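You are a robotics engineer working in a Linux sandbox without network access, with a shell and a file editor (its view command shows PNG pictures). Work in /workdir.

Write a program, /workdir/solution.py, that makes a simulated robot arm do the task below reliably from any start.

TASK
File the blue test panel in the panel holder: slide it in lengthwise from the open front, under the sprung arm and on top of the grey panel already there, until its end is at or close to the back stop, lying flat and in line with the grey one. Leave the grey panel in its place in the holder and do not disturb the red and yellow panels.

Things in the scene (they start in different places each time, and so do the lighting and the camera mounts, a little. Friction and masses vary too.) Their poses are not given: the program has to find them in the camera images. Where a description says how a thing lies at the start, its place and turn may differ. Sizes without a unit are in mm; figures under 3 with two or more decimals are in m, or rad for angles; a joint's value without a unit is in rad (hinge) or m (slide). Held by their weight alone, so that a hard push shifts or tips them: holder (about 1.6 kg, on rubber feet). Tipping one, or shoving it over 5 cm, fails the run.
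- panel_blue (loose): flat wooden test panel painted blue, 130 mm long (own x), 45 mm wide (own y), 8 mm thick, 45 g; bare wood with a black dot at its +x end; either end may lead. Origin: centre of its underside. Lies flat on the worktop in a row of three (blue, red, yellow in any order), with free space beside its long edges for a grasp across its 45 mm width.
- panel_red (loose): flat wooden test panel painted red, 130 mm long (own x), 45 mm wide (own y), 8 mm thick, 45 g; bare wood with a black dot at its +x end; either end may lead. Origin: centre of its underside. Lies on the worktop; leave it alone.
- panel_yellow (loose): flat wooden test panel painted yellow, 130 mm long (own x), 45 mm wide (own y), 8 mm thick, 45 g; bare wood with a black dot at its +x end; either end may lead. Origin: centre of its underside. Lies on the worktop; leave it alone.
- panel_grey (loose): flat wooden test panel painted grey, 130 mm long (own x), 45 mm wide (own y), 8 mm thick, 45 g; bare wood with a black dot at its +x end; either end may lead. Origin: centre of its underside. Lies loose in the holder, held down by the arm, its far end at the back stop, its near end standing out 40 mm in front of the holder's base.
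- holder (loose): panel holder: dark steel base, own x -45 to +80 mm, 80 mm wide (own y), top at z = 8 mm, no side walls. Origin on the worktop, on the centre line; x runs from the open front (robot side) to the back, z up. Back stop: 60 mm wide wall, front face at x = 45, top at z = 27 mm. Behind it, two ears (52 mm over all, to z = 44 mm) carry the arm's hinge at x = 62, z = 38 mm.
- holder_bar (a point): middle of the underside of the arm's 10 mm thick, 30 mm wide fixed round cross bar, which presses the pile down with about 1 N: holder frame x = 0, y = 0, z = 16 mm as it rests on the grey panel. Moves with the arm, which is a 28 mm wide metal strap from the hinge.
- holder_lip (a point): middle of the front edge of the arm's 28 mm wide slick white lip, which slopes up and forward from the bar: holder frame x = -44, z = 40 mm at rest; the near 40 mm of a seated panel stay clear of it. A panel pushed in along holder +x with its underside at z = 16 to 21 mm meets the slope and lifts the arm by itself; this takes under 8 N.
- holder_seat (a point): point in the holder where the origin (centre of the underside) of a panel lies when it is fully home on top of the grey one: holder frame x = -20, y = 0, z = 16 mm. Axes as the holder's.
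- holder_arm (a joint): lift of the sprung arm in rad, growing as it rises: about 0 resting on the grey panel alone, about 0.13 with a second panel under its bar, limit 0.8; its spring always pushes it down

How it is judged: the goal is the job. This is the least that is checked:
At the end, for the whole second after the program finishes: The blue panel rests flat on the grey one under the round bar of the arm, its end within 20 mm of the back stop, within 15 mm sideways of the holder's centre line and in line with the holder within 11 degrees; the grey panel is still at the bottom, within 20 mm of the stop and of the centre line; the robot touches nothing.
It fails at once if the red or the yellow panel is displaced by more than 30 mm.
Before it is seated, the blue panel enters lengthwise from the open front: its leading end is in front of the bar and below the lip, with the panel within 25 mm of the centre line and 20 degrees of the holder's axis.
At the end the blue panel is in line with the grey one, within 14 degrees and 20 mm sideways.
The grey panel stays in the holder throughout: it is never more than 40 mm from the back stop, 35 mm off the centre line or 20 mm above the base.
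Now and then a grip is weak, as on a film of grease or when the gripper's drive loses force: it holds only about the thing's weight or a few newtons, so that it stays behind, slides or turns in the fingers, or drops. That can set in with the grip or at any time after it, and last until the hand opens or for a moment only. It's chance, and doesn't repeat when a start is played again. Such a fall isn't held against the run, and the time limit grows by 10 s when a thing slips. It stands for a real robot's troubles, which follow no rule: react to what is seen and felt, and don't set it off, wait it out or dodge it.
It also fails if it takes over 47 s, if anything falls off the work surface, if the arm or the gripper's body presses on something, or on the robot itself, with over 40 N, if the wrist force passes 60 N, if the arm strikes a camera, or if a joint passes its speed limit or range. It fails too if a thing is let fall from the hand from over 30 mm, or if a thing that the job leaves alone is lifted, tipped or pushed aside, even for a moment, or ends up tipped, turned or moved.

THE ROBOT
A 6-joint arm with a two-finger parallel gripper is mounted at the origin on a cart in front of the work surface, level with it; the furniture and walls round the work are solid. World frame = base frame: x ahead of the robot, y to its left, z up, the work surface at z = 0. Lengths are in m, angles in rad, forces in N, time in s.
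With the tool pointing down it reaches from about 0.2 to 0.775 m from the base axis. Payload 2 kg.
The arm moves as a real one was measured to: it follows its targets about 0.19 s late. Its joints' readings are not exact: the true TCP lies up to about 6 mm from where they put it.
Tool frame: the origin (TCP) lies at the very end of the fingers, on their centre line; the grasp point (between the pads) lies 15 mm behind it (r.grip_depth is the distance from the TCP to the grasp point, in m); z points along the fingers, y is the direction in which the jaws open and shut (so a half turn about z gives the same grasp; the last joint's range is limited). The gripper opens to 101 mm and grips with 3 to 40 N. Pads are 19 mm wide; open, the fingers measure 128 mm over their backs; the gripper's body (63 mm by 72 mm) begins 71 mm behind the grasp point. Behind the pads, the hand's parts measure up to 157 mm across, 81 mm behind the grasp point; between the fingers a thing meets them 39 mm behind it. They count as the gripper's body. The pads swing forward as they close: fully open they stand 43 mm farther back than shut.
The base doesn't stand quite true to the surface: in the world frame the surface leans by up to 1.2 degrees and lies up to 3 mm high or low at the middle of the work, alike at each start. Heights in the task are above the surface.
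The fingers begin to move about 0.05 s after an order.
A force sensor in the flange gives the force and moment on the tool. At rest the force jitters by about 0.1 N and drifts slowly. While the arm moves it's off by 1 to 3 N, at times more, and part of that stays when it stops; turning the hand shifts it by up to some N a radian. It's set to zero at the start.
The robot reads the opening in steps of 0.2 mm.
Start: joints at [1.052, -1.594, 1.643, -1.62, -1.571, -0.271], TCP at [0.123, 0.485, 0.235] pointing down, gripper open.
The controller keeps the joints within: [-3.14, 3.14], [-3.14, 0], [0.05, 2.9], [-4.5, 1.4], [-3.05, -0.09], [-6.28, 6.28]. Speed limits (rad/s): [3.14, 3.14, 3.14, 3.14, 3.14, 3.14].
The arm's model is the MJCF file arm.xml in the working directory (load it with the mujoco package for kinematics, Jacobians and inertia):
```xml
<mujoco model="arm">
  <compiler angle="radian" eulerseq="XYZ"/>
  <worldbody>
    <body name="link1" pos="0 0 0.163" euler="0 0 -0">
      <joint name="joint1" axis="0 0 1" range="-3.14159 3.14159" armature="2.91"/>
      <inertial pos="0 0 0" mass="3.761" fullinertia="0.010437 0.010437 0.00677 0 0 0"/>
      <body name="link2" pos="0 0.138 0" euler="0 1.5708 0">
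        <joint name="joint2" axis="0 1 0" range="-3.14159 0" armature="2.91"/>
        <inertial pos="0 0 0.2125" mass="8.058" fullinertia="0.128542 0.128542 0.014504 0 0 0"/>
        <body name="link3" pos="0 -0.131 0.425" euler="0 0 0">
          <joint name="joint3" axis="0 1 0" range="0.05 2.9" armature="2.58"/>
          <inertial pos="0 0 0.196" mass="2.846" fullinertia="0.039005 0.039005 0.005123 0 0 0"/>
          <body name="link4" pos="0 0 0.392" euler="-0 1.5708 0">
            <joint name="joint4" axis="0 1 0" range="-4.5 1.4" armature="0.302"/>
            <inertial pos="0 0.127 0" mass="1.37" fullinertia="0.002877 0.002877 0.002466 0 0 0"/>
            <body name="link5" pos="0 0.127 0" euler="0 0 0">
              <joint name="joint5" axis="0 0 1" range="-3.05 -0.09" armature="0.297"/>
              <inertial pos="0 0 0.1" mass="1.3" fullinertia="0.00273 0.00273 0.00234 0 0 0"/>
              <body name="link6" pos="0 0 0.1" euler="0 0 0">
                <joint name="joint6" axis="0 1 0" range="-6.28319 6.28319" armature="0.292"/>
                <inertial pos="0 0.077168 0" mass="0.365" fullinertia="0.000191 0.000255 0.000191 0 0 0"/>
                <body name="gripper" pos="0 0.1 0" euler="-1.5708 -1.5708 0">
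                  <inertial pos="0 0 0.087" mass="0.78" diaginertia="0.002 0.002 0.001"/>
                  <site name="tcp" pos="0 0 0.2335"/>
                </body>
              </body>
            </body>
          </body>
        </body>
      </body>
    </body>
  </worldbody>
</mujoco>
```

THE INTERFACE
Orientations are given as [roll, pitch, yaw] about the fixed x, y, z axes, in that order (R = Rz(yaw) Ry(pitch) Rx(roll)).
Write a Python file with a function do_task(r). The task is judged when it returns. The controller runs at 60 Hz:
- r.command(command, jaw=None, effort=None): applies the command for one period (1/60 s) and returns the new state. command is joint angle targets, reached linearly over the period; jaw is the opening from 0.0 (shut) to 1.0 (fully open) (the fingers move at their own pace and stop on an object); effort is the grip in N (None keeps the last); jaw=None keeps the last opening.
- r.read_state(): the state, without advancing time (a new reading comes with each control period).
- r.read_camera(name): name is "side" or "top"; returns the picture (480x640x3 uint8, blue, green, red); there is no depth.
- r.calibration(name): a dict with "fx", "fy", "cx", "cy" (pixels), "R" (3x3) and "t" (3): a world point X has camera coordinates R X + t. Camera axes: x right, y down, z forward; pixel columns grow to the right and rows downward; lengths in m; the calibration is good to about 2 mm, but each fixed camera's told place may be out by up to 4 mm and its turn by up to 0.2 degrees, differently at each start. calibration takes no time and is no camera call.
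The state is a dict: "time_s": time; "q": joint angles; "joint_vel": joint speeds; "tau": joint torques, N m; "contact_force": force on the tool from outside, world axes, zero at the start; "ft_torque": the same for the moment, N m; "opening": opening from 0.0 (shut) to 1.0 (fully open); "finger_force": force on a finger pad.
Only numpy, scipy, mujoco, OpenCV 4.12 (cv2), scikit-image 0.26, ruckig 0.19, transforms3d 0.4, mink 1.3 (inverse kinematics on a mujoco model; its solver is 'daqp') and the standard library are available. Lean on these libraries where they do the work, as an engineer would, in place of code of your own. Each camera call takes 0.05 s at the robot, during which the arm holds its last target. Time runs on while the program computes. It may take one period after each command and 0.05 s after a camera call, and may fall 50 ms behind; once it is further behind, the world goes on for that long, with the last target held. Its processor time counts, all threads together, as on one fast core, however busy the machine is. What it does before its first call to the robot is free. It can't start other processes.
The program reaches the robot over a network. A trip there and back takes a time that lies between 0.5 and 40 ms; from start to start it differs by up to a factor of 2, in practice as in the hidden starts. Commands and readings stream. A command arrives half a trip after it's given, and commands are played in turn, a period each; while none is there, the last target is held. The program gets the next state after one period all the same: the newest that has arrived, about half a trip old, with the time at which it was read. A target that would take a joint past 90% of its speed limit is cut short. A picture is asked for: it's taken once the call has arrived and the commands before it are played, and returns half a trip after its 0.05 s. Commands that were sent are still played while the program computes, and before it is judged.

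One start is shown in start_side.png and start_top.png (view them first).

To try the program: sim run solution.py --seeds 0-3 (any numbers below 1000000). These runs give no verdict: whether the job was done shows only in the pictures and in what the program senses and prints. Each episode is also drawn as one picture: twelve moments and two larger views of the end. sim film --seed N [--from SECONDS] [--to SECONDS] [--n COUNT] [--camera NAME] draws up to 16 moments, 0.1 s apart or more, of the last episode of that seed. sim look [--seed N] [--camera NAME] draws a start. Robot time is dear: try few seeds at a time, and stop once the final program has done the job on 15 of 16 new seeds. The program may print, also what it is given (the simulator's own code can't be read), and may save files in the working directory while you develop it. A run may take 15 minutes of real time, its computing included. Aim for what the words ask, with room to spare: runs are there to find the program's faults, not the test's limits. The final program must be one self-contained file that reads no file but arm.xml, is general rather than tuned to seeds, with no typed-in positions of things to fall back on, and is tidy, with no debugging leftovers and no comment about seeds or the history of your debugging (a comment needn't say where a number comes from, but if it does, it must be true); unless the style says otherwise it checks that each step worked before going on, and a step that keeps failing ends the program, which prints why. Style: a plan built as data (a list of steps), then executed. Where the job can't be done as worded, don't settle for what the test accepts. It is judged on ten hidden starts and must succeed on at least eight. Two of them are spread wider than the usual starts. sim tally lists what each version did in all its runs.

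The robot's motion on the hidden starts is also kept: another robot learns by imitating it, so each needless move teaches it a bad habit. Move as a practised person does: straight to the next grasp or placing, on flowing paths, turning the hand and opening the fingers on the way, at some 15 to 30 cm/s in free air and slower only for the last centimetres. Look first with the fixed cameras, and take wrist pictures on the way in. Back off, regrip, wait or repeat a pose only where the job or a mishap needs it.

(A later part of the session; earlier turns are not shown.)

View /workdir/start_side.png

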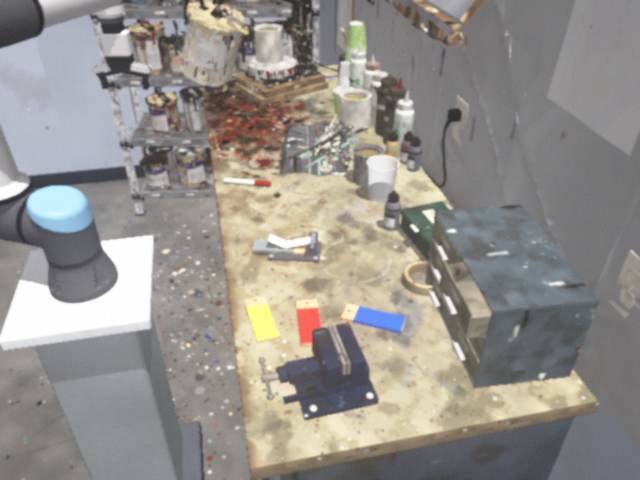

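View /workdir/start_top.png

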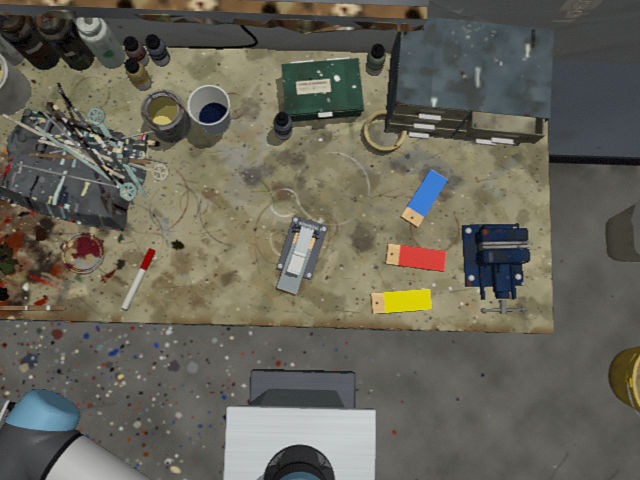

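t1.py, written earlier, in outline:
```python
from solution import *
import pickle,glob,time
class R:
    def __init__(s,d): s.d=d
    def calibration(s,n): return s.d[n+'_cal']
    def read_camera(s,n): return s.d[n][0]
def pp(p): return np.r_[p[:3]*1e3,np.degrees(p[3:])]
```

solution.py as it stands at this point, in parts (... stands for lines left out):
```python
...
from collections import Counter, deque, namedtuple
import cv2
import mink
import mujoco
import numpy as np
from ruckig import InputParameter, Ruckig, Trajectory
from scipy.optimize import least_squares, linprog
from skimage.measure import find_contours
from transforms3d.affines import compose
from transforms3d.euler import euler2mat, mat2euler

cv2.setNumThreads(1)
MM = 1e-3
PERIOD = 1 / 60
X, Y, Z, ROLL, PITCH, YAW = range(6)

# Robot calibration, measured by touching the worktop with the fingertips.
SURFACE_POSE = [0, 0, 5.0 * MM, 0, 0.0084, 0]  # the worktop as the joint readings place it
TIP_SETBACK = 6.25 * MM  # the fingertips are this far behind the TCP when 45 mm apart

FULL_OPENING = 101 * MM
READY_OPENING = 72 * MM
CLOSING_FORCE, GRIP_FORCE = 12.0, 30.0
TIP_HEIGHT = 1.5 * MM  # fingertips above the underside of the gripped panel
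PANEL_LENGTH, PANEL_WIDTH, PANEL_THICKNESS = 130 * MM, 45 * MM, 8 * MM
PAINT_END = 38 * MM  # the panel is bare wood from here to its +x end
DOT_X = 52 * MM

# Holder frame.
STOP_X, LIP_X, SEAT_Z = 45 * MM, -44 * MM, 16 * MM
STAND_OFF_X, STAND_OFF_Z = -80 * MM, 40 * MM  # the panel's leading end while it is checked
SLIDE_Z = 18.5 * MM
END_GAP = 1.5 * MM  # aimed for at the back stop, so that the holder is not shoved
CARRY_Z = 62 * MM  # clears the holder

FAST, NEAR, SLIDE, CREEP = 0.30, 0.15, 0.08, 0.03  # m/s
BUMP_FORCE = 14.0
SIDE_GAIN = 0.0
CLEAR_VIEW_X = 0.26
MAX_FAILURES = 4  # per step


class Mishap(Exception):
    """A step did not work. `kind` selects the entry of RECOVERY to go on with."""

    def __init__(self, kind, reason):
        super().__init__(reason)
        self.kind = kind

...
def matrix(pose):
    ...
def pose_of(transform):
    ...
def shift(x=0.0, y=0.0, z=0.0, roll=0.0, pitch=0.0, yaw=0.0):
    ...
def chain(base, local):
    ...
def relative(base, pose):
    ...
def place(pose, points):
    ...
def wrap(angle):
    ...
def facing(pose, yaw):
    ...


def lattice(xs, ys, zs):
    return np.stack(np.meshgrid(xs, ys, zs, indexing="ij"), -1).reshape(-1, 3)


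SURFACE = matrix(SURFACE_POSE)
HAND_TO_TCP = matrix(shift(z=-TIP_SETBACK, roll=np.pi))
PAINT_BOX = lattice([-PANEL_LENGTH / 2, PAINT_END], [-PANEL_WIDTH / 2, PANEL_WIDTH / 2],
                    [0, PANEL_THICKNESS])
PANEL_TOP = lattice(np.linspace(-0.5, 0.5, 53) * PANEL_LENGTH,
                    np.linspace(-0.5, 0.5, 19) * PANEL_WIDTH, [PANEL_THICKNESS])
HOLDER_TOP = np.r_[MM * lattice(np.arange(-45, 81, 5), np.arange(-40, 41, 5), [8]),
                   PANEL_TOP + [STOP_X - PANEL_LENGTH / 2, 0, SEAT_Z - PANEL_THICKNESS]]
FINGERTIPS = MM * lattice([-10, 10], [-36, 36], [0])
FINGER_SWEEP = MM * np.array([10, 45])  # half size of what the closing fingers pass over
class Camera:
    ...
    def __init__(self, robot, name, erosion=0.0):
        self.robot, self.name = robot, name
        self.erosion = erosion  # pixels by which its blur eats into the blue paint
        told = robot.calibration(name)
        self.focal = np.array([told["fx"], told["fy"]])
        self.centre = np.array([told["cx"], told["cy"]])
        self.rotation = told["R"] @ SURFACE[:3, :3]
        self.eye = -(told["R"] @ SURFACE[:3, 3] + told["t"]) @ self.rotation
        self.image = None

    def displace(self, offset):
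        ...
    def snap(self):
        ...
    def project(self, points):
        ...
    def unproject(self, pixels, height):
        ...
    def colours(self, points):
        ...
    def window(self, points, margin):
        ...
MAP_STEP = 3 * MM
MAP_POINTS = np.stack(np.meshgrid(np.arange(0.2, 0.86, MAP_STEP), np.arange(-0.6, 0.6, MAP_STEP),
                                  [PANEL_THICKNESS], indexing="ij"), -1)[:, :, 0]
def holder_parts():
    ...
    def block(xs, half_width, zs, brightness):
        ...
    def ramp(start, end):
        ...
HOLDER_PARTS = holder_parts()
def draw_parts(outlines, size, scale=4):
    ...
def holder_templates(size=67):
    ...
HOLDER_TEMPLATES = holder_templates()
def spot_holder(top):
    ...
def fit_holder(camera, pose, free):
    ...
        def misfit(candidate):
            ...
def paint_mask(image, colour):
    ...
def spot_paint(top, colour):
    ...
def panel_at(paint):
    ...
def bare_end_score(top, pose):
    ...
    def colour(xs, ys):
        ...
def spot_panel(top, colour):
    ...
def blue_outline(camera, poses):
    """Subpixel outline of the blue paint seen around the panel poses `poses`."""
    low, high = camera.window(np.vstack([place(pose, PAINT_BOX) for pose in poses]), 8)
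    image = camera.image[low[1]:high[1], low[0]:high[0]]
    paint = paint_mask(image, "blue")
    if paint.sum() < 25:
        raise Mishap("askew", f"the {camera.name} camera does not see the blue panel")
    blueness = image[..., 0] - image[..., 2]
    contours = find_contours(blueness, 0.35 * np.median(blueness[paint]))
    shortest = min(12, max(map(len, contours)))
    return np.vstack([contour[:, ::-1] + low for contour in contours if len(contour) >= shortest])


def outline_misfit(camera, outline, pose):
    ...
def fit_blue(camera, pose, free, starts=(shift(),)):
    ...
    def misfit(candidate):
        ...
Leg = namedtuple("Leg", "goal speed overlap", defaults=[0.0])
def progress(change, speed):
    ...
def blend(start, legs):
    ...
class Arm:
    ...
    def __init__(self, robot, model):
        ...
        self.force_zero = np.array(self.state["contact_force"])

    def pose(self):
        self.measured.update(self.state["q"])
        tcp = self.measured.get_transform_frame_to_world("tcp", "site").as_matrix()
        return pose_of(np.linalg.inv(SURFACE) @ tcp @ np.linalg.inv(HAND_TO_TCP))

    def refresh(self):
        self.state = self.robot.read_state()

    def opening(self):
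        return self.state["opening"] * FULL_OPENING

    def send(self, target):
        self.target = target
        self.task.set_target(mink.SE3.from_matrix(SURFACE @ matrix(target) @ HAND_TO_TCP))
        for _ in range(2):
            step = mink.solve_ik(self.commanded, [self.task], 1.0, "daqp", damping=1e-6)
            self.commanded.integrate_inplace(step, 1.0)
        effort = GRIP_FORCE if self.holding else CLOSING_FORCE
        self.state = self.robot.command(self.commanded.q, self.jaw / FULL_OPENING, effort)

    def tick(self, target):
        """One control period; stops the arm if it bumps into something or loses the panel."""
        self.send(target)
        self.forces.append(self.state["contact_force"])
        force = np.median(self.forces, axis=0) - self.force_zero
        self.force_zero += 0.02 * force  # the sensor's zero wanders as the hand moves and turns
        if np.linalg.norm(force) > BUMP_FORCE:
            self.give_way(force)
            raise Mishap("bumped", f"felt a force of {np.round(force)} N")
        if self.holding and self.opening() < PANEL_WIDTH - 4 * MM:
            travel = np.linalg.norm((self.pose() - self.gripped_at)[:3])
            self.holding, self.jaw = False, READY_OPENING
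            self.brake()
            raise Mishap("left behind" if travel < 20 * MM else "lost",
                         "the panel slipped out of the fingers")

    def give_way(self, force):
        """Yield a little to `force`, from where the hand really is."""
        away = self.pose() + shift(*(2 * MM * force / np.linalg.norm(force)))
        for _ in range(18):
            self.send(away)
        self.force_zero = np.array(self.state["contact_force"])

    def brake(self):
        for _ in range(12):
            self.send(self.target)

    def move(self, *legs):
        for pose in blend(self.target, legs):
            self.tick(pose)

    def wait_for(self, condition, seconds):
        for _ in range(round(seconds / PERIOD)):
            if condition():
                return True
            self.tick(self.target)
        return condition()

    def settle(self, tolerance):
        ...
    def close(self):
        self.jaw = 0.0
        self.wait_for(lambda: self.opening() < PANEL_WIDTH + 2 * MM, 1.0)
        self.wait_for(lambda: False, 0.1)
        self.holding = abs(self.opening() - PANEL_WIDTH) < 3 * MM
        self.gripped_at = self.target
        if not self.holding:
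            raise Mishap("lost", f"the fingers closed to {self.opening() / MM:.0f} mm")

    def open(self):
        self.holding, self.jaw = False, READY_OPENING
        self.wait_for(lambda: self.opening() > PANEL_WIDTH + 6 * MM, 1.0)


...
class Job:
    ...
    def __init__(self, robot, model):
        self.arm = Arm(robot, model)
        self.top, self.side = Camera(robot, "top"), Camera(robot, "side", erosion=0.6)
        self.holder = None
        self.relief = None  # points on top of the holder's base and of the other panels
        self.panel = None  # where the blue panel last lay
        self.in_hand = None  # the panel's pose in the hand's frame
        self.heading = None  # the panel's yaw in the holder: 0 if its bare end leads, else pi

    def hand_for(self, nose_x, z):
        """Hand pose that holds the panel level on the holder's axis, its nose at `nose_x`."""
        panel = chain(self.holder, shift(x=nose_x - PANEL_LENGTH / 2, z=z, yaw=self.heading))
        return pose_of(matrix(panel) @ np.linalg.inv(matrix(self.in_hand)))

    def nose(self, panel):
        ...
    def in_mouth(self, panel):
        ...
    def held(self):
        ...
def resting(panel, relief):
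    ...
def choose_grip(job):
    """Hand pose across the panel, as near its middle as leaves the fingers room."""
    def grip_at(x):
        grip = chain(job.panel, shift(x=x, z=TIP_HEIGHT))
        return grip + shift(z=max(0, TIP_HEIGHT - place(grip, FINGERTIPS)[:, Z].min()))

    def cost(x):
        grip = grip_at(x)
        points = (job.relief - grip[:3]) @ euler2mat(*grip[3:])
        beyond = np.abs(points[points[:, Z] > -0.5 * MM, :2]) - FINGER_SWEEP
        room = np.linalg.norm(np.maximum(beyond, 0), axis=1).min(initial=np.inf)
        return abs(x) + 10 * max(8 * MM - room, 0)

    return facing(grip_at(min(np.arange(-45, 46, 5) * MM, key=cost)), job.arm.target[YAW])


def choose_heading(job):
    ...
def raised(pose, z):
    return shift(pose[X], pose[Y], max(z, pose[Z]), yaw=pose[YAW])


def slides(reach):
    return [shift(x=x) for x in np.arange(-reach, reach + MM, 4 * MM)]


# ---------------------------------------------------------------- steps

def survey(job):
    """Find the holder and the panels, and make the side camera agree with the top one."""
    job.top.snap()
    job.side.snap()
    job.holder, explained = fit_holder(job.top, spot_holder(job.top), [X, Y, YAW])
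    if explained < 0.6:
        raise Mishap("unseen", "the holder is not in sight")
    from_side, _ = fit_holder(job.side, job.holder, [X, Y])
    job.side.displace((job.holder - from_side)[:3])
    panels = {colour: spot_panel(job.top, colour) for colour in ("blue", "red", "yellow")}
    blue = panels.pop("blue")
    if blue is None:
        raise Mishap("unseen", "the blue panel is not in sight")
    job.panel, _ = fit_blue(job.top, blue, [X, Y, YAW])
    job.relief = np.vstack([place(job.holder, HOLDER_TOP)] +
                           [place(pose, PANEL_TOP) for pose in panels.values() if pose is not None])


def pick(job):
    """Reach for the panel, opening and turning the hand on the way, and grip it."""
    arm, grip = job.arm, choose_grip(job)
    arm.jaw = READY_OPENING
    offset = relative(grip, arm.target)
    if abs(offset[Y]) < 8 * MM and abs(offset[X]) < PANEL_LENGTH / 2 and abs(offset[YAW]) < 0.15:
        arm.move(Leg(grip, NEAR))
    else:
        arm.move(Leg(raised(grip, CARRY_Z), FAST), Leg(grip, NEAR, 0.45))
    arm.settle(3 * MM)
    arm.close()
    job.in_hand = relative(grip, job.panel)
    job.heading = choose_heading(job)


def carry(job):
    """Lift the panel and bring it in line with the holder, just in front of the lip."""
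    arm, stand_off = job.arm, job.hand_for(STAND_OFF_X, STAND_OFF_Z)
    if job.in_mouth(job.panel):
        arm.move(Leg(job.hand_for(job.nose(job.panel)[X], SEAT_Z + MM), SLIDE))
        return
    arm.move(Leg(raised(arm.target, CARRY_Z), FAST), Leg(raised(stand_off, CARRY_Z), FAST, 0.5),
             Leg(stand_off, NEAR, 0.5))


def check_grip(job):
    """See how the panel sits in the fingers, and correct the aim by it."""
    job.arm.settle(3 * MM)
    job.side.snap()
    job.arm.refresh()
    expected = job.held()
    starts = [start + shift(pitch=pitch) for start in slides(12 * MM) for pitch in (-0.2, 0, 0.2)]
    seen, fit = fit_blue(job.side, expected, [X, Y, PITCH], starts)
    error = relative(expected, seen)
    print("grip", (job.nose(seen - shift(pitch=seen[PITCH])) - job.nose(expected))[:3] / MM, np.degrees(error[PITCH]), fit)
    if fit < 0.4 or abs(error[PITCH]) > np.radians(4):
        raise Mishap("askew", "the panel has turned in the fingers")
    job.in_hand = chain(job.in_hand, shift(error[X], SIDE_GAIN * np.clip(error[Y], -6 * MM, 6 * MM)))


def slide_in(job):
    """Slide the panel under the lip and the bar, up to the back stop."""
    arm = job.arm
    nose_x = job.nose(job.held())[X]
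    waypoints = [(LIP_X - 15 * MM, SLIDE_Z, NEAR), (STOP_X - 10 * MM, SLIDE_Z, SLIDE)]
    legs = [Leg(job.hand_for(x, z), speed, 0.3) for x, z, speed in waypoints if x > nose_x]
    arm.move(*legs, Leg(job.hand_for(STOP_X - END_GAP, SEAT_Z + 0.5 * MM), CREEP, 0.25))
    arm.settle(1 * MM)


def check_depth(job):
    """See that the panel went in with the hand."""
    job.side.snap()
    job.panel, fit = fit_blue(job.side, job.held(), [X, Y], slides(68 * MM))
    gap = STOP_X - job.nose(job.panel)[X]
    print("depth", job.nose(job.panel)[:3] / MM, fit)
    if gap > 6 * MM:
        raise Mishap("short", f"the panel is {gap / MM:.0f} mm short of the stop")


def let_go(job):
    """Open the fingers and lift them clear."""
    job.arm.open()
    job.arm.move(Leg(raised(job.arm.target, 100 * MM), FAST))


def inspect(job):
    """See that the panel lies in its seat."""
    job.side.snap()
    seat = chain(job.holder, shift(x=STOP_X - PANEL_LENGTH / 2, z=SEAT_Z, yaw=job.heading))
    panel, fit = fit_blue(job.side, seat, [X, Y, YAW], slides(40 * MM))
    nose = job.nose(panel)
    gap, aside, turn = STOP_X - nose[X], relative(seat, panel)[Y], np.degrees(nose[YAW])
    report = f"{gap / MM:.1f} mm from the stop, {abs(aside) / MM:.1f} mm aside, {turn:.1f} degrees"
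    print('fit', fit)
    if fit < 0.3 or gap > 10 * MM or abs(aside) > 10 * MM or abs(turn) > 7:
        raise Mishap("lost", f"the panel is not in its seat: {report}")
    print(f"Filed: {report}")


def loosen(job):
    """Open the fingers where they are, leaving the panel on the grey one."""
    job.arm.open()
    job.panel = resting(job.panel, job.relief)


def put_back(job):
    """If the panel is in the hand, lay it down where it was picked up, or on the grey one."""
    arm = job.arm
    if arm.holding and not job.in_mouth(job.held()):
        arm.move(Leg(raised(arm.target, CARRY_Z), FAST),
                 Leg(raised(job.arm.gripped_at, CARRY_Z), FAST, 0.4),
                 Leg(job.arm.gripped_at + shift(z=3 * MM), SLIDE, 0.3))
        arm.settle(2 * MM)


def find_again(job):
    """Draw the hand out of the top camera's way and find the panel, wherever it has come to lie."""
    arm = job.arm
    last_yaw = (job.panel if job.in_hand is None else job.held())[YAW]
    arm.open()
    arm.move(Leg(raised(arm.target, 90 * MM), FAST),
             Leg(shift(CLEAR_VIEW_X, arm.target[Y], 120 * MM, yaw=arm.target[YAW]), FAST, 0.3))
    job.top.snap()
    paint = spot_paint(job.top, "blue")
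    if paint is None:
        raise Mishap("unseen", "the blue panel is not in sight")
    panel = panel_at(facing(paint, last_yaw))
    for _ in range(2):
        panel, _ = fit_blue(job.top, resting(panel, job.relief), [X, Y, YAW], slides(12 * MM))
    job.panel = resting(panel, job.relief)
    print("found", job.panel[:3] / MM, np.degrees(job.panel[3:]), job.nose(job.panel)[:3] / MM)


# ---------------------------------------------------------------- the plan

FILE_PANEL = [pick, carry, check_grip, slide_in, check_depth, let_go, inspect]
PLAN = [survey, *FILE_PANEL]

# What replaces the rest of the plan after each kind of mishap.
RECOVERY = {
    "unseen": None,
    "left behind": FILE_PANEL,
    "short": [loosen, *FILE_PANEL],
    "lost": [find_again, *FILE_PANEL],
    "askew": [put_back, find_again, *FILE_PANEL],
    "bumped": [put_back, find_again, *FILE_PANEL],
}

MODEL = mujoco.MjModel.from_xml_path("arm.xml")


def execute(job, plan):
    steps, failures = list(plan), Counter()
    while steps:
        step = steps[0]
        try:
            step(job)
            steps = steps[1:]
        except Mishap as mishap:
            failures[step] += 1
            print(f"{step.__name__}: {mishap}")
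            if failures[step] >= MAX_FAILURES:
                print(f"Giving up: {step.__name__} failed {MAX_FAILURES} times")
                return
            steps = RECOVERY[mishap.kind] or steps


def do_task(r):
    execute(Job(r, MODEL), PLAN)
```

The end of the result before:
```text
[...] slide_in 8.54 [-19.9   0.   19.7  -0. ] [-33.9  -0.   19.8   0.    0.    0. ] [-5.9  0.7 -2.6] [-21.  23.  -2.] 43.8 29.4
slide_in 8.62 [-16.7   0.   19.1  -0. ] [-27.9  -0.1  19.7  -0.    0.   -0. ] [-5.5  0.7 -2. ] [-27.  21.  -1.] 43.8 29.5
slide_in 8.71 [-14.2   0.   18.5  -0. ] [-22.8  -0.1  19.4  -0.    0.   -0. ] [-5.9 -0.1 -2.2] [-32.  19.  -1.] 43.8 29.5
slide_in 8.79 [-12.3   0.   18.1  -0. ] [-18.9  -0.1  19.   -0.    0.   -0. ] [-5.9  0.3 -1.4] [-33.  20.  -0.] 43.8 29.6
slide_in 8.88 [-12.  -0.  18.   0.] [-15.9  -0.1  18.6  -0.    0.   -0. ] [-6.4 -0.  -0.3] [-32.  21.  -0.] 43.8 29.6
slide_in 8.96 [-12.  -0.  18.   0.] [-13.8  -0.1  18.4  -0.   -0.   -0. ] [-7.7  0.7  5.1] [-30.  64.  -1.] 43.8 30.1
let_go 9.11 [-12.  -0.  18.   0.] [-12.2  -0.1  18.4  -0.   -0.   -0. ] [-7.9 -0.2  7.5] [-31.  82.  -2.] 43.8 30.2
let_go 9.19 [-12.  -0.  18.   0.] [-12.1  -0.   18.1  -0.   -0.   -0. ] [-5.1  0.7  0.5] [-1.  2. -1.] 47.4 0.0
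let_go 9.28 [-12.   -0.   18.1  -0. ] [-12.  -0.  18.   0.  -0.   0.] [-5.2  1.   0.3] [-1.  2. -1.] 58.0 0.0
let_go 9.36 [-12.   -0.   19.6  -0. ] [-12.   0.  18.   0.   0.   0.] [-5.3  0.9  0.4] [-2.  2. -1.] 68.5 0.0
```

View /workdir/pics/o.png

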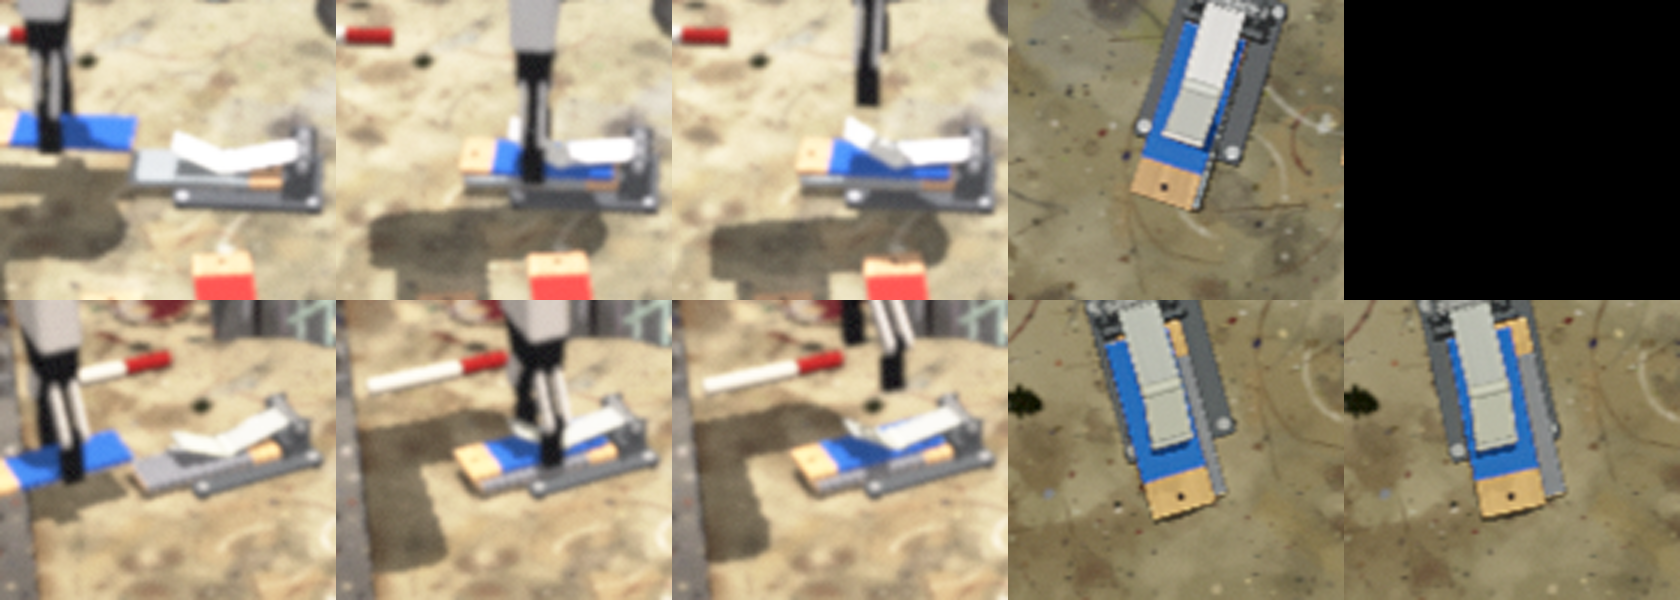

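```bash
cd /workdir; python - <<'E'
s=open('solution.py').read()
s=s.replace("SIDE_GAIN = 0.0","SIDE_GAIN = 0.9").replace("np.clip(error[Y], -6 * MM, 6 * MM)","np.clip(error[Y], -12 * MM, 12 * MM)").replace("SLIDE_Z = 18.5","SLIDE_Z = 19.5").replace("SEAT_Z + 0.5 * MM","SEAT_Z + 1.5 * MM").replace("SEAT_Z + MM","SEAT_Z + 2 * MM")
open('solution.py','w').write(s)
s=open('devtail.py').read()
s=s.replace("; f(job)\n","""
                if MEASURE and spy.tag=='pick' and job.in_hand is None:
                    b,_=fit_blue(job.side,job.panel,[X,Y]); f(job); job.side.snap(); a,q=fit_blue(job.side,b,[Y],[shift(y=y*MM) for y in range(-8,9,2)])
                    print('PICK',job.panel[:2]/MM,round(np.degrees(job.panel[YAW])),'lateral %.1f'%(relative(b,a)[Y]/MM),round(q,2),'heading',job.heading,'side-top',(b-job.panel)[:2]/MM)
                else: f(job)
""").replace("class Spy","MEASURE=True\nclass Spy")
open('devtail.py','w').write(s)
E
cat solution.py devtail.py > dev.py; sim run dev.py --seeds 1-8 | grep -v -e drawn
```

```text
seed 1: ran (12.94 s, 0.16 s of it while the program computed)
  peaks (forces smoothed over 0.04 s; joint_speed as a share of its limit): {'wrist_N': 7.87, 'joint_speed': 0.44}
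  printed:
    PICK [ 484.4 -205.7] -113 lateral -8.3 0.55 heading 3.141592653589793 side-top [1.4 5.7]
    grip [-9.6  9.9  0.5] 0.056551184179524254 0.7716535433070866
    depth [42.5  1.1 17.5] 0.6379310344827587
    fit 0.6470588235294118
    Filed: 1.6 mm from the stop, 1.8 mm aside, 0.6 degrees
    survey@0.0 pick@0.3 carry@4.4 check_grip@6.6 slide_in@6.8 check_depth@9.0 let_go@9.1 inspect@10.1 10.1667
    TOP   [40.4 -0.1] 0.1 0.55 holder [497.5 184.5] 15
    /workdir/data/r_4974.pkl
seed 2: ran (12.36 s, 0.2 s of it while the program computed)
  peaks (forces smoothed over 0.04 s; joint_speed as a share of its limit): {'wrist_N': 9.48, 'joint_speed': 0.46}
  printed:
    PICK [460.2 -89.8] 156 lateral -5.2 0.69 heading 3.141592653589793 side-top [1.9 2.3]
    grip [-0.1  7.7  0. ] -0.23383867729278912 0.8220338983050848
    depth [42.4 -0.4 17.3] 0.5566037735849056
    fit 0.5405405405405406
    Filed: 1.9 mm from the stop, 0.1 mm aside, -1.3 degrees
    survey@0.0 pick@0.3 carry@4.1 check_grip@5.8 slide_in@6.0 check_depth@8.2 let_go@8.3 inspect@9.3 9.3667
    TOP   [43.6 -3.4] -0.8 0.54 holder [602.7 112.8] -14
    /workdir/data/r_6027.pkl
seed 3: ran (12.18 s, 0.21 s of it while the program computed)
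  peaks (forces smoothed over 0.04 s; joint_speed as a share of its limit): {'wrist_N': 8.63, 'joint_speed': 0.36}
  printed:
    PICK [ 463.3 -130.5] -2 lateral -0.1 0.77 heading 0.0 side-top [0.  4.6]
    grip [-0.4  1.8  0. ] -1.2148488261104717 0.71875
    depth [40.4 -3.6 18. ] 0.7368421052631579
    fit 0.7863247863247863
    Filed: 3.7 mm from the stop, 1.3 mm aside, -0.2 degrees
    survey@0.0 pick@0.3 carry@4.2 check_grip@5.7 slide_in@5.8 check_depth@8.0 let_go@8.1 inspect@9.1 9.1583
    TOP   [41.  -1.2] -0.3 0.52 holder [616.2  29.1] 3
    /workdir/data/r_6162.pkl
seed 4: ran (12.64 s, 0.2 s of it while the program computed)
  peaks (forces smoothed over 0.04 s; joint_speed as a share of its limit): {'wrist_N': 8.49, 'joint_speed': 0.36}
  printed:
    PICK [557.4 -66.1] 130 lateral 2.3 0.86 heading 3.141592653589793 side-top [1.6 2.8]
    grip [0.3 3.5 0. ] -0.7999970269953672 0.8303571428571429
    depth [41.6 -2.6 17.3] 0.5588235294117647
    fit 0.6796116504854369
    Filed: 3.1 mm from the stop, 1.2 mm aside, 0.2 degrees
    survey@0.0 pick@0.3 carry@4.2 check_grip@6.3 slide_in@6.4 check_depth@8.6 let_go@8.7 inspect@9.7 9.75
    TOP   [43.5 -2.2] 0.3 0.58 holder [576.4 219.2] -14
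    /workdir/data/r_5764.pkl
seed 5: ran (12.93 s, 0.18 s of it while the program computed)
  peaks (forces smoothed over 0.04 s; joint_speed as a share of its limit): {'wrist_N': 9.43, 'joint_speed': 0.33}
  printed:
    PICK [ 397.3 -225.2] 13 lateral 6.7 0.73 heading 0.0 side-top [-0.9  0.7]
    grip [-6.   3.3  0. ] 0.6041880345837437 0.8275862068965517
    depth [42.9  0.7 17.4] 0.7452830188679245
    fit 0.7477477477477478
    Filed: 1.7 mm from the stop, 1.8 mm aside, -1.0 degrees
    survey@0.0 pick@0.3 carry@4.4 check_grip@6.5 slide_in@6.7 check_depth@8.9 let_go@8.9 inspect@10.0 10.025
    TOP   [44.8 -1.3] -0.7 0.66 holder [563.3 111.1] -8
    /workdir/data/r_5633.pkl
seed 6: ran (12.83 s, 0.22 s of it while the program computed)
  peaks (forces smoothed over 0.04 s; joint_speed as a share of its limit): {'wrist_N': 8.09, 'joint_speed': 0.51}
  printed:
    PICK [ 479.9 -178.7] -128 lateral -2.8 0.51 heading 3.141592653589793 side-top [0.6 5.4]
    grip [-4.4  3.4  0. ] 0.8043865641122863 0.8135593220338984
    depth [42.5 -0.6 17.4] 0.6146788990825688
    fit 0.5945945945945946
    Filed: 1.5 mm from the stop, 0.7 mm aside, 0.8 degrees
    survey@0.0 pick@0.3 carry@4.4 check_grip@6.3 slide_in@6.5 check_depth@8.7 let_go@8.8 inspect@9.8 9.8417
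    TOP   [42.1 -0.9] -0.2 0.56 holder [601.9 103.1] -4
    /workdir/data/r_6018.pkl
seed 7: ran (12.62 s, 0.22 s of it while the program computed)
  peaks (forces smoothed over 0.04 s; joint_speed as a share of its limit): {'wrist_N': 9.26, 'joint_speed': 0.31}
  printed:
    PICK [ 431.  -200.6] -5 lateral 5.2 0.69 heading 0.0 side-top [1.7 5.1]
    grip [-1.4  5.   0. ] 0.09130828677473155 0.7833333333333333
    depth [42.1 -0.5 17.4] 0.7169811320754716
    fit 0.7747747747747747
    Filed: 2.3 mm from the stop, 0.3 mm aside, -1.6 degrees
    survey@0.0 pick@0.3 carry@4.4 check_grip@6.4 slide_in@6.6 check_depth@8.7 let_go@8.8 inspect@9.8 9.8833
    TOP   [41.3 -1.4] -0.2 0.62 holder [501.9  93.7] -10
    /workdir/data/r_5018.pkl
seed 8: ran (12.25 s, 0.23 s of it while the program computed)
  peaks (forces smoothed over 0.04 s; joint_speed as a share of its limit): {'wrist_N': 8.81, 'joint_speed': 0.37}
  printed:
    PICK [ 465.6 -112.6] -63 lateral -0.8 0.59 heading 0.0 side-top [1.9 5.2]
    grip [2.5 6.8 0. ] 0.6515944983388445 0.7230769230769231
    depth [42.8 -0.5 17.4] 0.7053571428571429
    fit 0.7565217391304347
    Filed: 2.6 mm from the stop, 0.2 mm aside, -1.7 degrees
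    survey@0.0 pick@0.3 carry@4.2 check_grip@6.0 slide_in@6.2 check_depth@8.3 let_go@8.4 inspect@9.4 9.4833
    TOP   [41.5 -4. ] -0.4 0.69 holder [507.7 147.4] 10
    /workdir/data/r_5077.pkl
8 run
```

```bash
cd /workdir; python - <<'E'
import numpy as np
pick=[(-113,-8.3),(156,-5.2),(-2,-.1),(130,2.3),(13,6.7),(-128,-2.8),(-5,5.2),(-63,-.8)]
pl=[(-17,3.7),(15,8.8),(-14,3.5),(3,.4),(-14,1),(-8,1.7),(-4,2.2),(-10,3.1),(10,2.1)]
for D in (pick,pl,pick+pl):
    t=np.radians([d[0] for d in D]); A=np.c_[-np.sin(t),np.cos(t)]; b=np.array([d[1] for d in D]); x=np.linalg.lstsq(A,b,rcond=None)[0]; print(x,(b-A@x).round(1))
E
cat > pe.py <<'E'
import sys,pickle
from t1 import *
T=[]
for f in sys.argv[1:]:
    d=pickle.load(open(f,'rb')); c=Camera(R(d),'top'); c.image=d['pics'][-1][2].astype('f')
    g=np.stack(np.meshgrid(np.arange(.09,-.11,-.0005),np.arange(.06,-.06,-.0005),[.02],indexing='ij'),-1)[:,:,0]
    T.append(c.colours(place(d['holder'],g)).astype(np.uint8))
T+=[T[0]*0]*(-len(T)%4)
cv2.imwrite('pics/o.png',np.vstack([np.hstack(T[i:i+4]) for i in range(0,len(T),4)]))
E
python pe.py data/r_{4974,6027,6162,5764,5633,6018,5018,5077}.pkl
```

View /workdir/pics/o.png

```text
[-4.11298461  4.22762828] [-2.9 -3.  -4.2  1.9  1.7  3.   1.3  0.9]
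[-4.93835864  3.35918195] [ 1.9  4.3  1.4 -3.2 -1.1 -0.9 -0.8  0.6 -2.1]
[-4.19671033  3.64071419] [-3.  -3.6 -3.6  1.4  2.2  2.7  1.9  1.3  1.4  4.2  1.  -3.5 -1.5 -1.3
 -1.1  0.2 -2.2]
```

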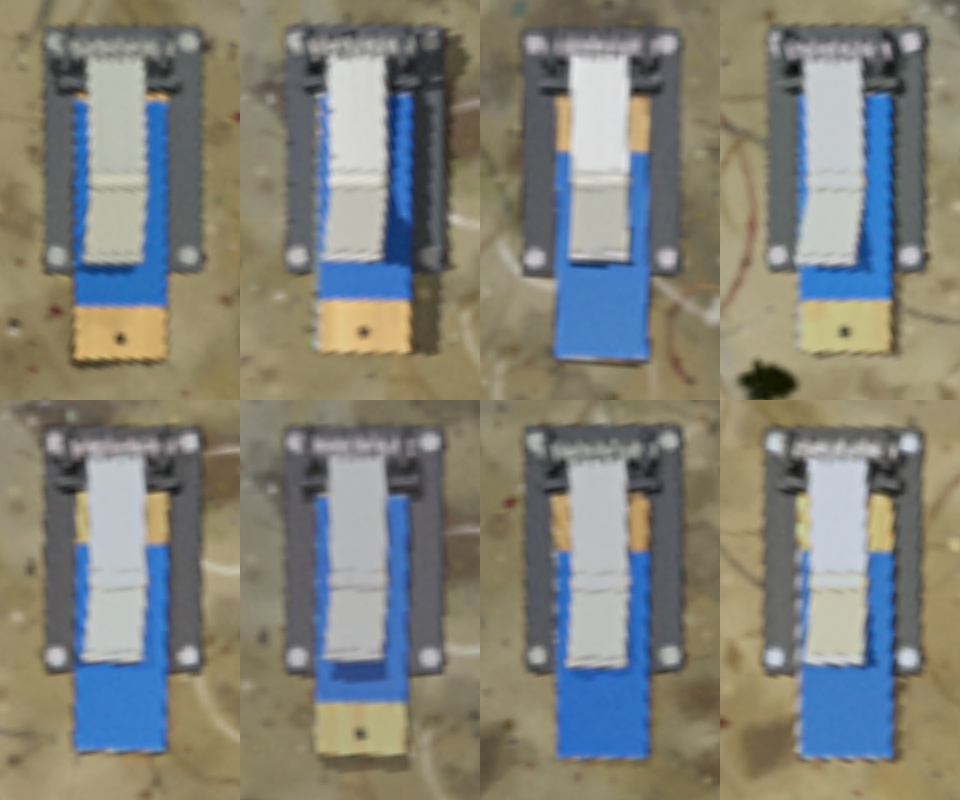

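```bash
cd /workdir; python - <<'E'
s=open('solution.py').read()
def rep(a,b):
    global s
    assert s.count(a)==1,(a,s.count(a)); s=s.replace(a,b)
a=s.index('# Robot calibration'); b=s.index('class Mishap')
s=s[:a]+'''# Calibration of the cell, the same at every start. The first two were checked by touching the
# worktop; the others are means from comparing the robot and the side camera with the top camera.
SURFACE_POSE = [0, 0, 5.0 * MM, 0, 0.0084, 0]  # the worktop's height and lean in the base frame
TIP_SETBACK = 6.25 * MM  # the fingertips are this far behind the TCP when 45 mm apart
READING_ERROR = [-3.8 * MM, 3.6 * MM]  # where the hand is, less where the joint readings put it
SIDE_BIAS = 2 * MM  # the side camera puts a panel in front of the holder this much too far left
SIDE_EROSION = 0.6  # pixels by which the side camera's blur eats into the blue paint

FULL_OPENING = 101 * MM
READY_OPENING = 72 * MM
CLOSING_FORCE, GRIP_FORCE = 12.0, 30.0
TIP_HEIGHT = 1.5 * MM  # fingertips above the underside of the gripped panel

PANEL_LENGTH, PANEL_WIDTH, PANEL_THICKNESS = 130 * MM, 45 * MM, 8 * MM
PAINT_END = 38 * MM  # the panel is bare wood from here to its +x end
DOT_X = 52 * MM

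# In the holder's frame. The panel's leading end is called its nose; heights are of its underside.
STOP_X, LIP_X, SEAT_Z = 45 * MM, -44 * MM, 16 * MM
STAND_OFF_X, STAND_OFF_Z = -80 * MM, 40 * MM  # the nose while the grip is checked
SLIDE_Z, RELEASE_Z = 19.5 * MM, 17.5 * MM
END_GAP = 1 * MM  # aimed for at the back stop, so that the holder is not shoved

CARRY_Z = 62 * MM  # clears the holder
CLEAR_VIEW_X = 0.26  # drawn back this far, the arm hides none of the worktop from the top camera
FAST, NEAR, SLIDE, CREEP = 0.30, 0.15, 0.09, 0.03  # m/s
BUMP_FORCE = 14.0
MIN_HOLDER_FIT, MIN_PANEL_FIT = 0.6, 0.3
MAX_FAILURES = 4  # per step


'''+s[b:]
rep("HAND_TO_TCP =","READ_SURFACE = SURFACE @ matrix(-shift(*READING_ERROR))\nHAND_TO_TCP =")
rep("np.linalg.inv(SURFACE) @ tcp","np.linalg.inv(READ_SURFACE) @ tcp")
rep("from_matrix(SURFACE @","from_matrix(READ_SURFACE @")
rep("        self.erosion = erosion  # pixels by which its blur eats into the blue paint","        self.erosion = erosion")
rep('''    def refresh(self):
        self.state = self.robot.read_state()

''','''    def refresh(self):
        self.state = self.robot.read_state()

''')
rep('''        self.wait_for(lambda: False, 0.1)
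''','''        self.hold(0.1)
''')
rep('''    def brake(self):
        for _ in range(12):
            self.send(self.target)
''','''    def hold(self, seconds):
        for _ in range(round(seconds / PERIOD)):
            self.send(self.target)
''')
rep("            self.brake()\n","            self.hold(0.2)\n")
rep('''        away = self.pose() + shift(*(2 * MM * force / np.linalg.norm(force)))
        for _ in range(18):
            self.send(away)
''','''        self.target = self.pose() + shift(*(2 * MM * force / np.linalg.norm(force)))
        self.hold(0.3)
''')
rep('''            if condition():
                return True
            self.tick(self.target)
        return condition()
''','''            if condition():
                return
            self.tick(self.target)
''')
rep('''        self.wait_for(lambda: self.opening() > PANEL_WIDTH + 6 * MM, 1.0)
''','''        self.wait_for(lambda: self.opening() > PANEL_WIDTH + 8 * MM, 1.0)
        if self.opening() < PANEL_WIDTH + 8 * MM:
            raise Mishap("stuck", "the fingers did not open")
''')
rep('raise Mishap("askew", f"the {camera.name} camera','raise Mishap("lost", f"the {camera.name} camera')
rep('erosion=0.6)','SIDE_EROSION)')
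rep('''        self.relief = None  # points on top of the holder's base and of the other panels
''','''        self.others = []  # the red and the yellow panel
''')
rep('''    def hand_for(self''','''    def relief(self):
        """Points on top of the holder's base and of the grey, red and yellow panels."""
        return np.vstack([place(self.holder, HOLDER_TOP)] +
                         [place(pose, PANEL_TOP) for pose in self.others])

    def hand_for(self''')
rep('''    def grip_at(x):
        grip = chain(job.panel, shift(x=x, z=TIP_HEIGHT))''','''    relief = job.relief()
    margin = MM if job.panel[Z] > MM else 0  # only the worktop's height is calibrated

    def grip_at(x):
        grip = chain(job.panel, shift(x=x, z=TIP_HEIGHT + margin))''')
rep("(job.relief - grip[:3])","(relief - grip[:3])")
a=s.index('# ---------------------------------------------------------------- steps')
s=s[:a]+'''# ---------------------------------------------------------------- steps

def survey(job):
    """Find the holder and the panels, and make the side camera agree with the top one."""
    job.top.snap()
    job.side.snap()
    job.holder, top_fit = fit_holder(job.top, spot_holder(job.top), [X, Y, YAW])
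    from_side, side_fit = fit_holder(job.side, job.holder, [X, Y])
    if min(top_fit, side_fit) < MIN_HOLDER_FIT:
        raise Mishap("unseen", "the holder is not in sight")
    job.side.displace((job.holder - from_side)[:3])
    blue, *others = [spot_panel(job.top, colour) for colour in ("blue", "red", "yellow")]
    if blue is None:
        raise Mishap("unseen", "the blue panel is not in sight")
    job.panel, _ = fit_blue(job.top, blue, [X, Y, YAW])
    job.others = [pose for pose in others if pose is not None]


def pick(job):
    """Reach for the panel, opening and turning the hand on the way, and grip it."""
    arm, grip = job.arm, choose_grip(job)
    arm.jaw, job.in_hand = READY_OPENING, None
    if np.linalg.norm((grip - arm.target)[:2]) < 20 * MM:
        arm.move(Leg(grip, NEAR))
    else:
        arm.move(Leg(raised(grip, CARRY_Z), FAST), Leg(grip, NEAR, 0.45))
    arm.settle(3 * MM)
    arm.close()
    job.in_hand, job.heading = relative(grip, job.panel), choose_heading(job)


def carry(job):
    """Bring the panel in line with the holder: in front of the lip, unless it is under it."""
    arm, stand_off = job.arm, job.hand_for(STAND_OFF_X, STAND_OFF_Z)
    if job.in_mouth(job.panel):
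        nose_x = min(job.nose(job.panel)[X], STOP_X - 8 * MM)
        arm.move(Leg(job.hand_for(nose_x, SLIDE_Z), SLIDE))
    else:
        arm.move(Leg(raised(arm.target, CARRY_Z), FAST),
                 Leg(raised(stand_off, CARRY_Z), FAST, 0.5), Leg(stand_off, NEAR, 0.5))


def check_grip(job):
    """See how the panel sits in the fingers, and correct the aim by it."""
    job.arm.settle(3 * MM)
    job.side.snap()
    job.arm.refresh()
    expected = job.held()
    starts = [start + shift(pitch=pitch) for start in slides(16 * MM) for pitch in (-0.2, 0, 0.2)]
    seen, fit = fit_blue(job.side, expected, [X, Y, PITCH], starts)
    error = relative(expected, seen - shift(y=SIDE_BIAS))
    if fit < MIN_PANEL_FIT or abs(error[PITCH]) > np.radians(4) or abs(error[Y]) > 14 * MM:
        raise Mishap("askew", "the panel has moved in the fingers")
    job.in_hand = chain(job.in_hand, shift(error[X], 0.8 * error[Y]))  # y is seen less sharply


def slide_in(job):
    """Slide the panel under the lip and the bar, up to the back stop."""
    arm = job.arm
    nose_x = job.nose(job.held())[X]
    waypoints = [(LIP_X - 15 * MM, NEAR), (STOP_X - 10 * MM, SLIDE)]
    legs = [Leg(job.hand_for(x, SLIDE_Z), speed, 0.3) for x, speed in waypoints if x > nose_x]
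    try:
        arm.move(*legs, Leg(job.hand_for(STOP_X - END_GAP, RELEASE_Z), CREEP, 0.25))
        arm.settle(1 * MM)
    except Mishap as mishap:
        at_stop = mishap.kind == "bumped" and job.nose(job.held())[X] > STOP_X - 8 * MM
        if not at_stop:
            raise


def check_depth(job):
    """See that the panel went in with the hand."""
    job.side.snap()
    expected = job.held()
    seen, fit = fit_blue(job.side, expected, [X, Y], slides(68 * MM))
    if fit < MIN_PANEL_FIT:
        raise Mishap("askew", "the panel does not lie level in the holder")
    job.in_hand = chain(job.in_hand, shift(x=relative(expected, seen)[X]))
    gap = STOP_X - job.nose(seen)[X]
    if gap > 6 * MM:
        raise Mishap("short", f"the panel is {gap / MM:.0f} mm short of the stop")


def let_go(job):
    """Open the fingers and lift them clear."""
    job.arm.open()
    job.arm.move(Leg(raised(job.arm.target, 100 * MM), FAST))


def inspect(job):
    """See that the panel lies in its seat."""
    job.side.snap()
    seat = chain(job.holder, shift(x=STOP_X - PANEL_LENGTH / 2, z=SEAT_Z, yaw=job.heading))
    panel, fit = fit_blue(job.side, seat, [X, Y, YAW], slides(40 * MM))
    gap, error = STOP_X - job.nose(panel)[X], np.abs(relative(seat, panel))
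    report = (f"{gap / MM:.1f} mm from the stop, {error[Y] / MM:.1f} mm aside, "
              f"{np.degrees(error[YAW]):.1f} degrees out of line")
    if fit < MIN_PANEL_FIT or gap > 10 * MM or error[Y] > 9 * MM or error[YAW] > np.radians(7):
        raise Mishap("lost", f"the panel is not in its seat: {report}")
    print(f"Filed: {report}")


def regrip(job):
    """Leave the panel on the grey one and grip it afresh across its middle."""
    arm = job.arm
    arm.open()
    arm.move(Leg(chain(arm.target, shift(x=job.in_hand[X], z=-0.5 * MM)), NEAR))
    arm.settle(3 * MM)
    job.in_hand[X] = 0
    job.panel = resting(job.held(), job.relief())
    arm.close()


def put_back(job):
    """If the panel is in the hand and not in the holder, lay it down where it was picked up."""
    arm = job.arm
    if arm.holding and not job.in_mouth(job.held()):
        arm.move(Leg(raised(arm.target, CARRY_Z), FAST),
                 Leg(raised(arm.gripped_at, CARRY_Z), FAST, 0.4),
                 Leg(arm.gripped_at + shift(z=3 * MM), SLIDE, 0.3))
        arm.settle(2 * MM)


def find_again(job):
    """Draw the hand out of the top camera's way and find the panel, wherever it has come to lie."""
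    arm = job.arm
    last_yaw = (job.panel if job.in_hand is None else job.held())[YAW]
    aside = shift(CLEAR_VIEW_X, max(arm.target[Y], 0), 120 * MM, yaw=arm.target[YAW])
    arm.open()
    arm.move(Leg(raised(arm.target, 90 * MM), FAST), Leg(aside, FAST, 0.3))
    job.top.snap()
    holder, fit = fit_holder(job.top, job.holder, [X, Y, YAW])
    if fit > MIN_HOLDER_FIT and np.linalg.norm((holder - job.holder)[:2]) > 4 * MM:
        job.holder = holder
    paint = spot_paint(job.top, "blue")
    if paint is None:
        raise Mishap("unseen", "the blue panel is not in sight")
    panel, relief = panel_at(facing(paint, last_yaw)), job.relief()
    for _ in range(2):
        panel, _ = fit_blue(job.top, resting(panel, relief), [X, Y, YAW], slides(12 * MM))
    job.panel = resting(panel, relief)


# ---------------------------------------------------------------- the plan

FETCH = [pick, carry, check_grip]
FILE = [slide_in, check_depth, let_go, inspect]
PLAN = [survey, *FETCH, *FILE]

# What replaces the rest of the plan after a mishap. After any other kind the step is tried again.
RECOVERY = {
    "left behind": [*FETCH, *FILE],
    "short": [regrip, *FILE],
    "lost": [put_back, find_again, *FETCH, *FILE],
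    "askew": [put_back, find_again, *FETCH, *FILE],
    "bumped": [put_back, find_again, *FETCH, *FILE],
}

MODEL = mujoco.MjModel.from_xml_path("arm.xml")


def execute(job, steps):
    failures = Counter()
    while steps:
        step = steps[0]
        try:
            step(job)
            steps = steps[1:]
        except Mishap as mishap:
            failures[step] += 1
            print(f"{step.__name__}: {mishap}")
            if failures[step] >= MAX_FAILURES:
                print(f"Giving up: {step.__name__} failed {MAX_FAILURES} times")
                return
            steps = RECOVERY.get(mishap.kind, steps)


def do_task(r):
    execute(Job(r, MODEL), PLAN)
'''
open('solution.py','w').write(s)
s=open('devtail.py').read()
s=s.replace("MEASURE=True","MEASURE=False").replace("                else: f(job)\n","""                else: f(job)
                if spy.tag=='find_again': print('found',job.panel[:3]/MM,np.degrees(job.panel[3:]),'nose',job.nose(job.panel)[:3]/MM,job.in_mouth(job.panel))
                if spy.tag in('pick','check_grip'): print('in_hand',job.in_hand[:3]/MM)
""").replace("job.panel[YAW])\n    p,fit","job.holder[YAW]+job.heading)\n    p,fit")
open('devtail.py','w').write(s)
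E
sed -i 's/inv(SURFACE)/inv(READ_SURFACE)/' lg.py
# faults, for testing only
cat > f_slide.py <<'E'
def fault(job):
    done=[0]
    def hook(s,j,e):
        if done[0]==1 and j>0: done[0]=2
        if done[0]==0 and s.tag=='slide_in' and job.nose(job.held())[X]>-.016: done[0]=1
        return (45.6/101,3) if done[0]==1 else (j,e)
    return hook
E
cat > f_mouth.py <<'E'
def fault(job):
    n=[0]
    def hook(s,j,e):
        if n[0] or (s.tag=='slide_in' and job.nose(job.held())[X]>-.040): n[0]+=1
        return (50/101,e) if 0<n[0]<14 else (j,e)
    return hook
E
cat > f_red.py <<'E'
CARRY_Z=.034
def fault(job):
    n=[0]
    def hook(s,j,e):
        if n[0] or (s.tag=='carry' and min(np.linalg.norm((job.held()-o)[:2]) for o in job.others)<.07):
            n[0]+=1; globals()['CARRY_Z']=.062
        return (50/101,e) if 0<n[0]<10 else (j,e)
    return hook
E
for p in slide:2 mouth:3 red:0; do cat solution.py devtail.py f_${p%:*}.py > dev_${p%:*}.py; sim run dev_${p%:*}.py --seeds ${p#*:}; done
```

```text
seed 2: ran (17.58 s, 0.2 s of it while the program computed)
  peaks (forces smoothed over 0.04 s; joint_speed as a share of its limit): {'wrist_N': 9.02, 'joint_speed': 0.46}
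  printed:
    in_hand [ 0.  -0.  -1.5]
    in_hand [ 0.1 -2.6 -1.5]
    check_depth: the panel is 58 mm short of the stop
    check_depth: the panel is 58 mm short of the stop
    Filed: 3.0 mm from the stop, 1.5 mm aside, 0.8 degrees out of line
    survey@0.0 pick@0.3 carry@4.1 check_grip@5.8 slide_in@6.0 check_depth@8.0 regrip@8.1 slide_in@9.5 check_depth@10.7 regrip@10.8 slide_in@12.2 check_depth@13.4 let_go@13.5 inspect@14.5 14.5833
    TOP   [42.9 -0.4] -0.0 0.51 holder [602.7 112.8] -14
    /workdir/data/r_6027.pkl
seed 2 drawn, picture: /workdir/pics/film_24_2.png
1 run
seed 3: ran (14.22 s, 0.2 s of it while the program computed)
  peaks (forces smoothed over 0.04 s; joint_speed as a share of its limit): {'wrist_N': 10.37, 'joint_speed': 0.35}
  printed:
    in_hand [ 0.   0.  -1.5]
    in_hand [-1.1 -3.2 -1.5]
    check_depth: the panel is 25 mm short of the stop
    Filed: 0.7 mm from the stop, 0.3 mm aside, 0.4 degrees out of line
    survey@0.0 pick@0.3 carry@4.2 check_grip@5.6 slide_in@5.8 check_depth@7.9 regrip@7.9 slide_in@9.1 check_depth@10.0 let_go@10.1 inspect@11.1 11.2
    TOP   [44.2  0.2] -0.1 0.51 holder [616.2  29.1] 3
    /workdir/data/r_6162.pkl
seed 3 drawn, picture: /workdir/pics/film_25_3.png
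1 run
seed 0: ran (18.77 s, 0.24 s of it while the program computed)
  peaks (forces smoothed over 0.04 s; joint_speed as a share of its limit): {'wrist_N': 7.62, 'joint_speed': 0.4}
  printed:
    in_hand [ 0.   0.  -1.5]
    carry: the panel slipped out of the fingers
    found [ 550.7 -123.5    8. ] [  0.    0.  158.5] nose [  88.3 -189.7    8. ] False
    in_hand [ 0.   0.  -2.5]
    in_hand [-0.4 -1.9 -2.5]
    Filed: 3.3 mm from the stop, 0.7 mm aside, 0.8 degrees out of line
    survey@0.0 pick@0.3 carry@4.7 put_back@6.2 find_again@6.2 pick@8.2 carry@10.7 check_grip@12.4 slide_in@12.6 check_depth@14.7 let_go@14.7 inspect@15.8 15.825
    TOP   [43.2 -1.7] -0.7 0.56 holder [581.8  59.8] -17
    /workdir/data/r_5818.pkl
seed 0 drawn, picture: /workdir/pics/film_26_0.png
1 run
```

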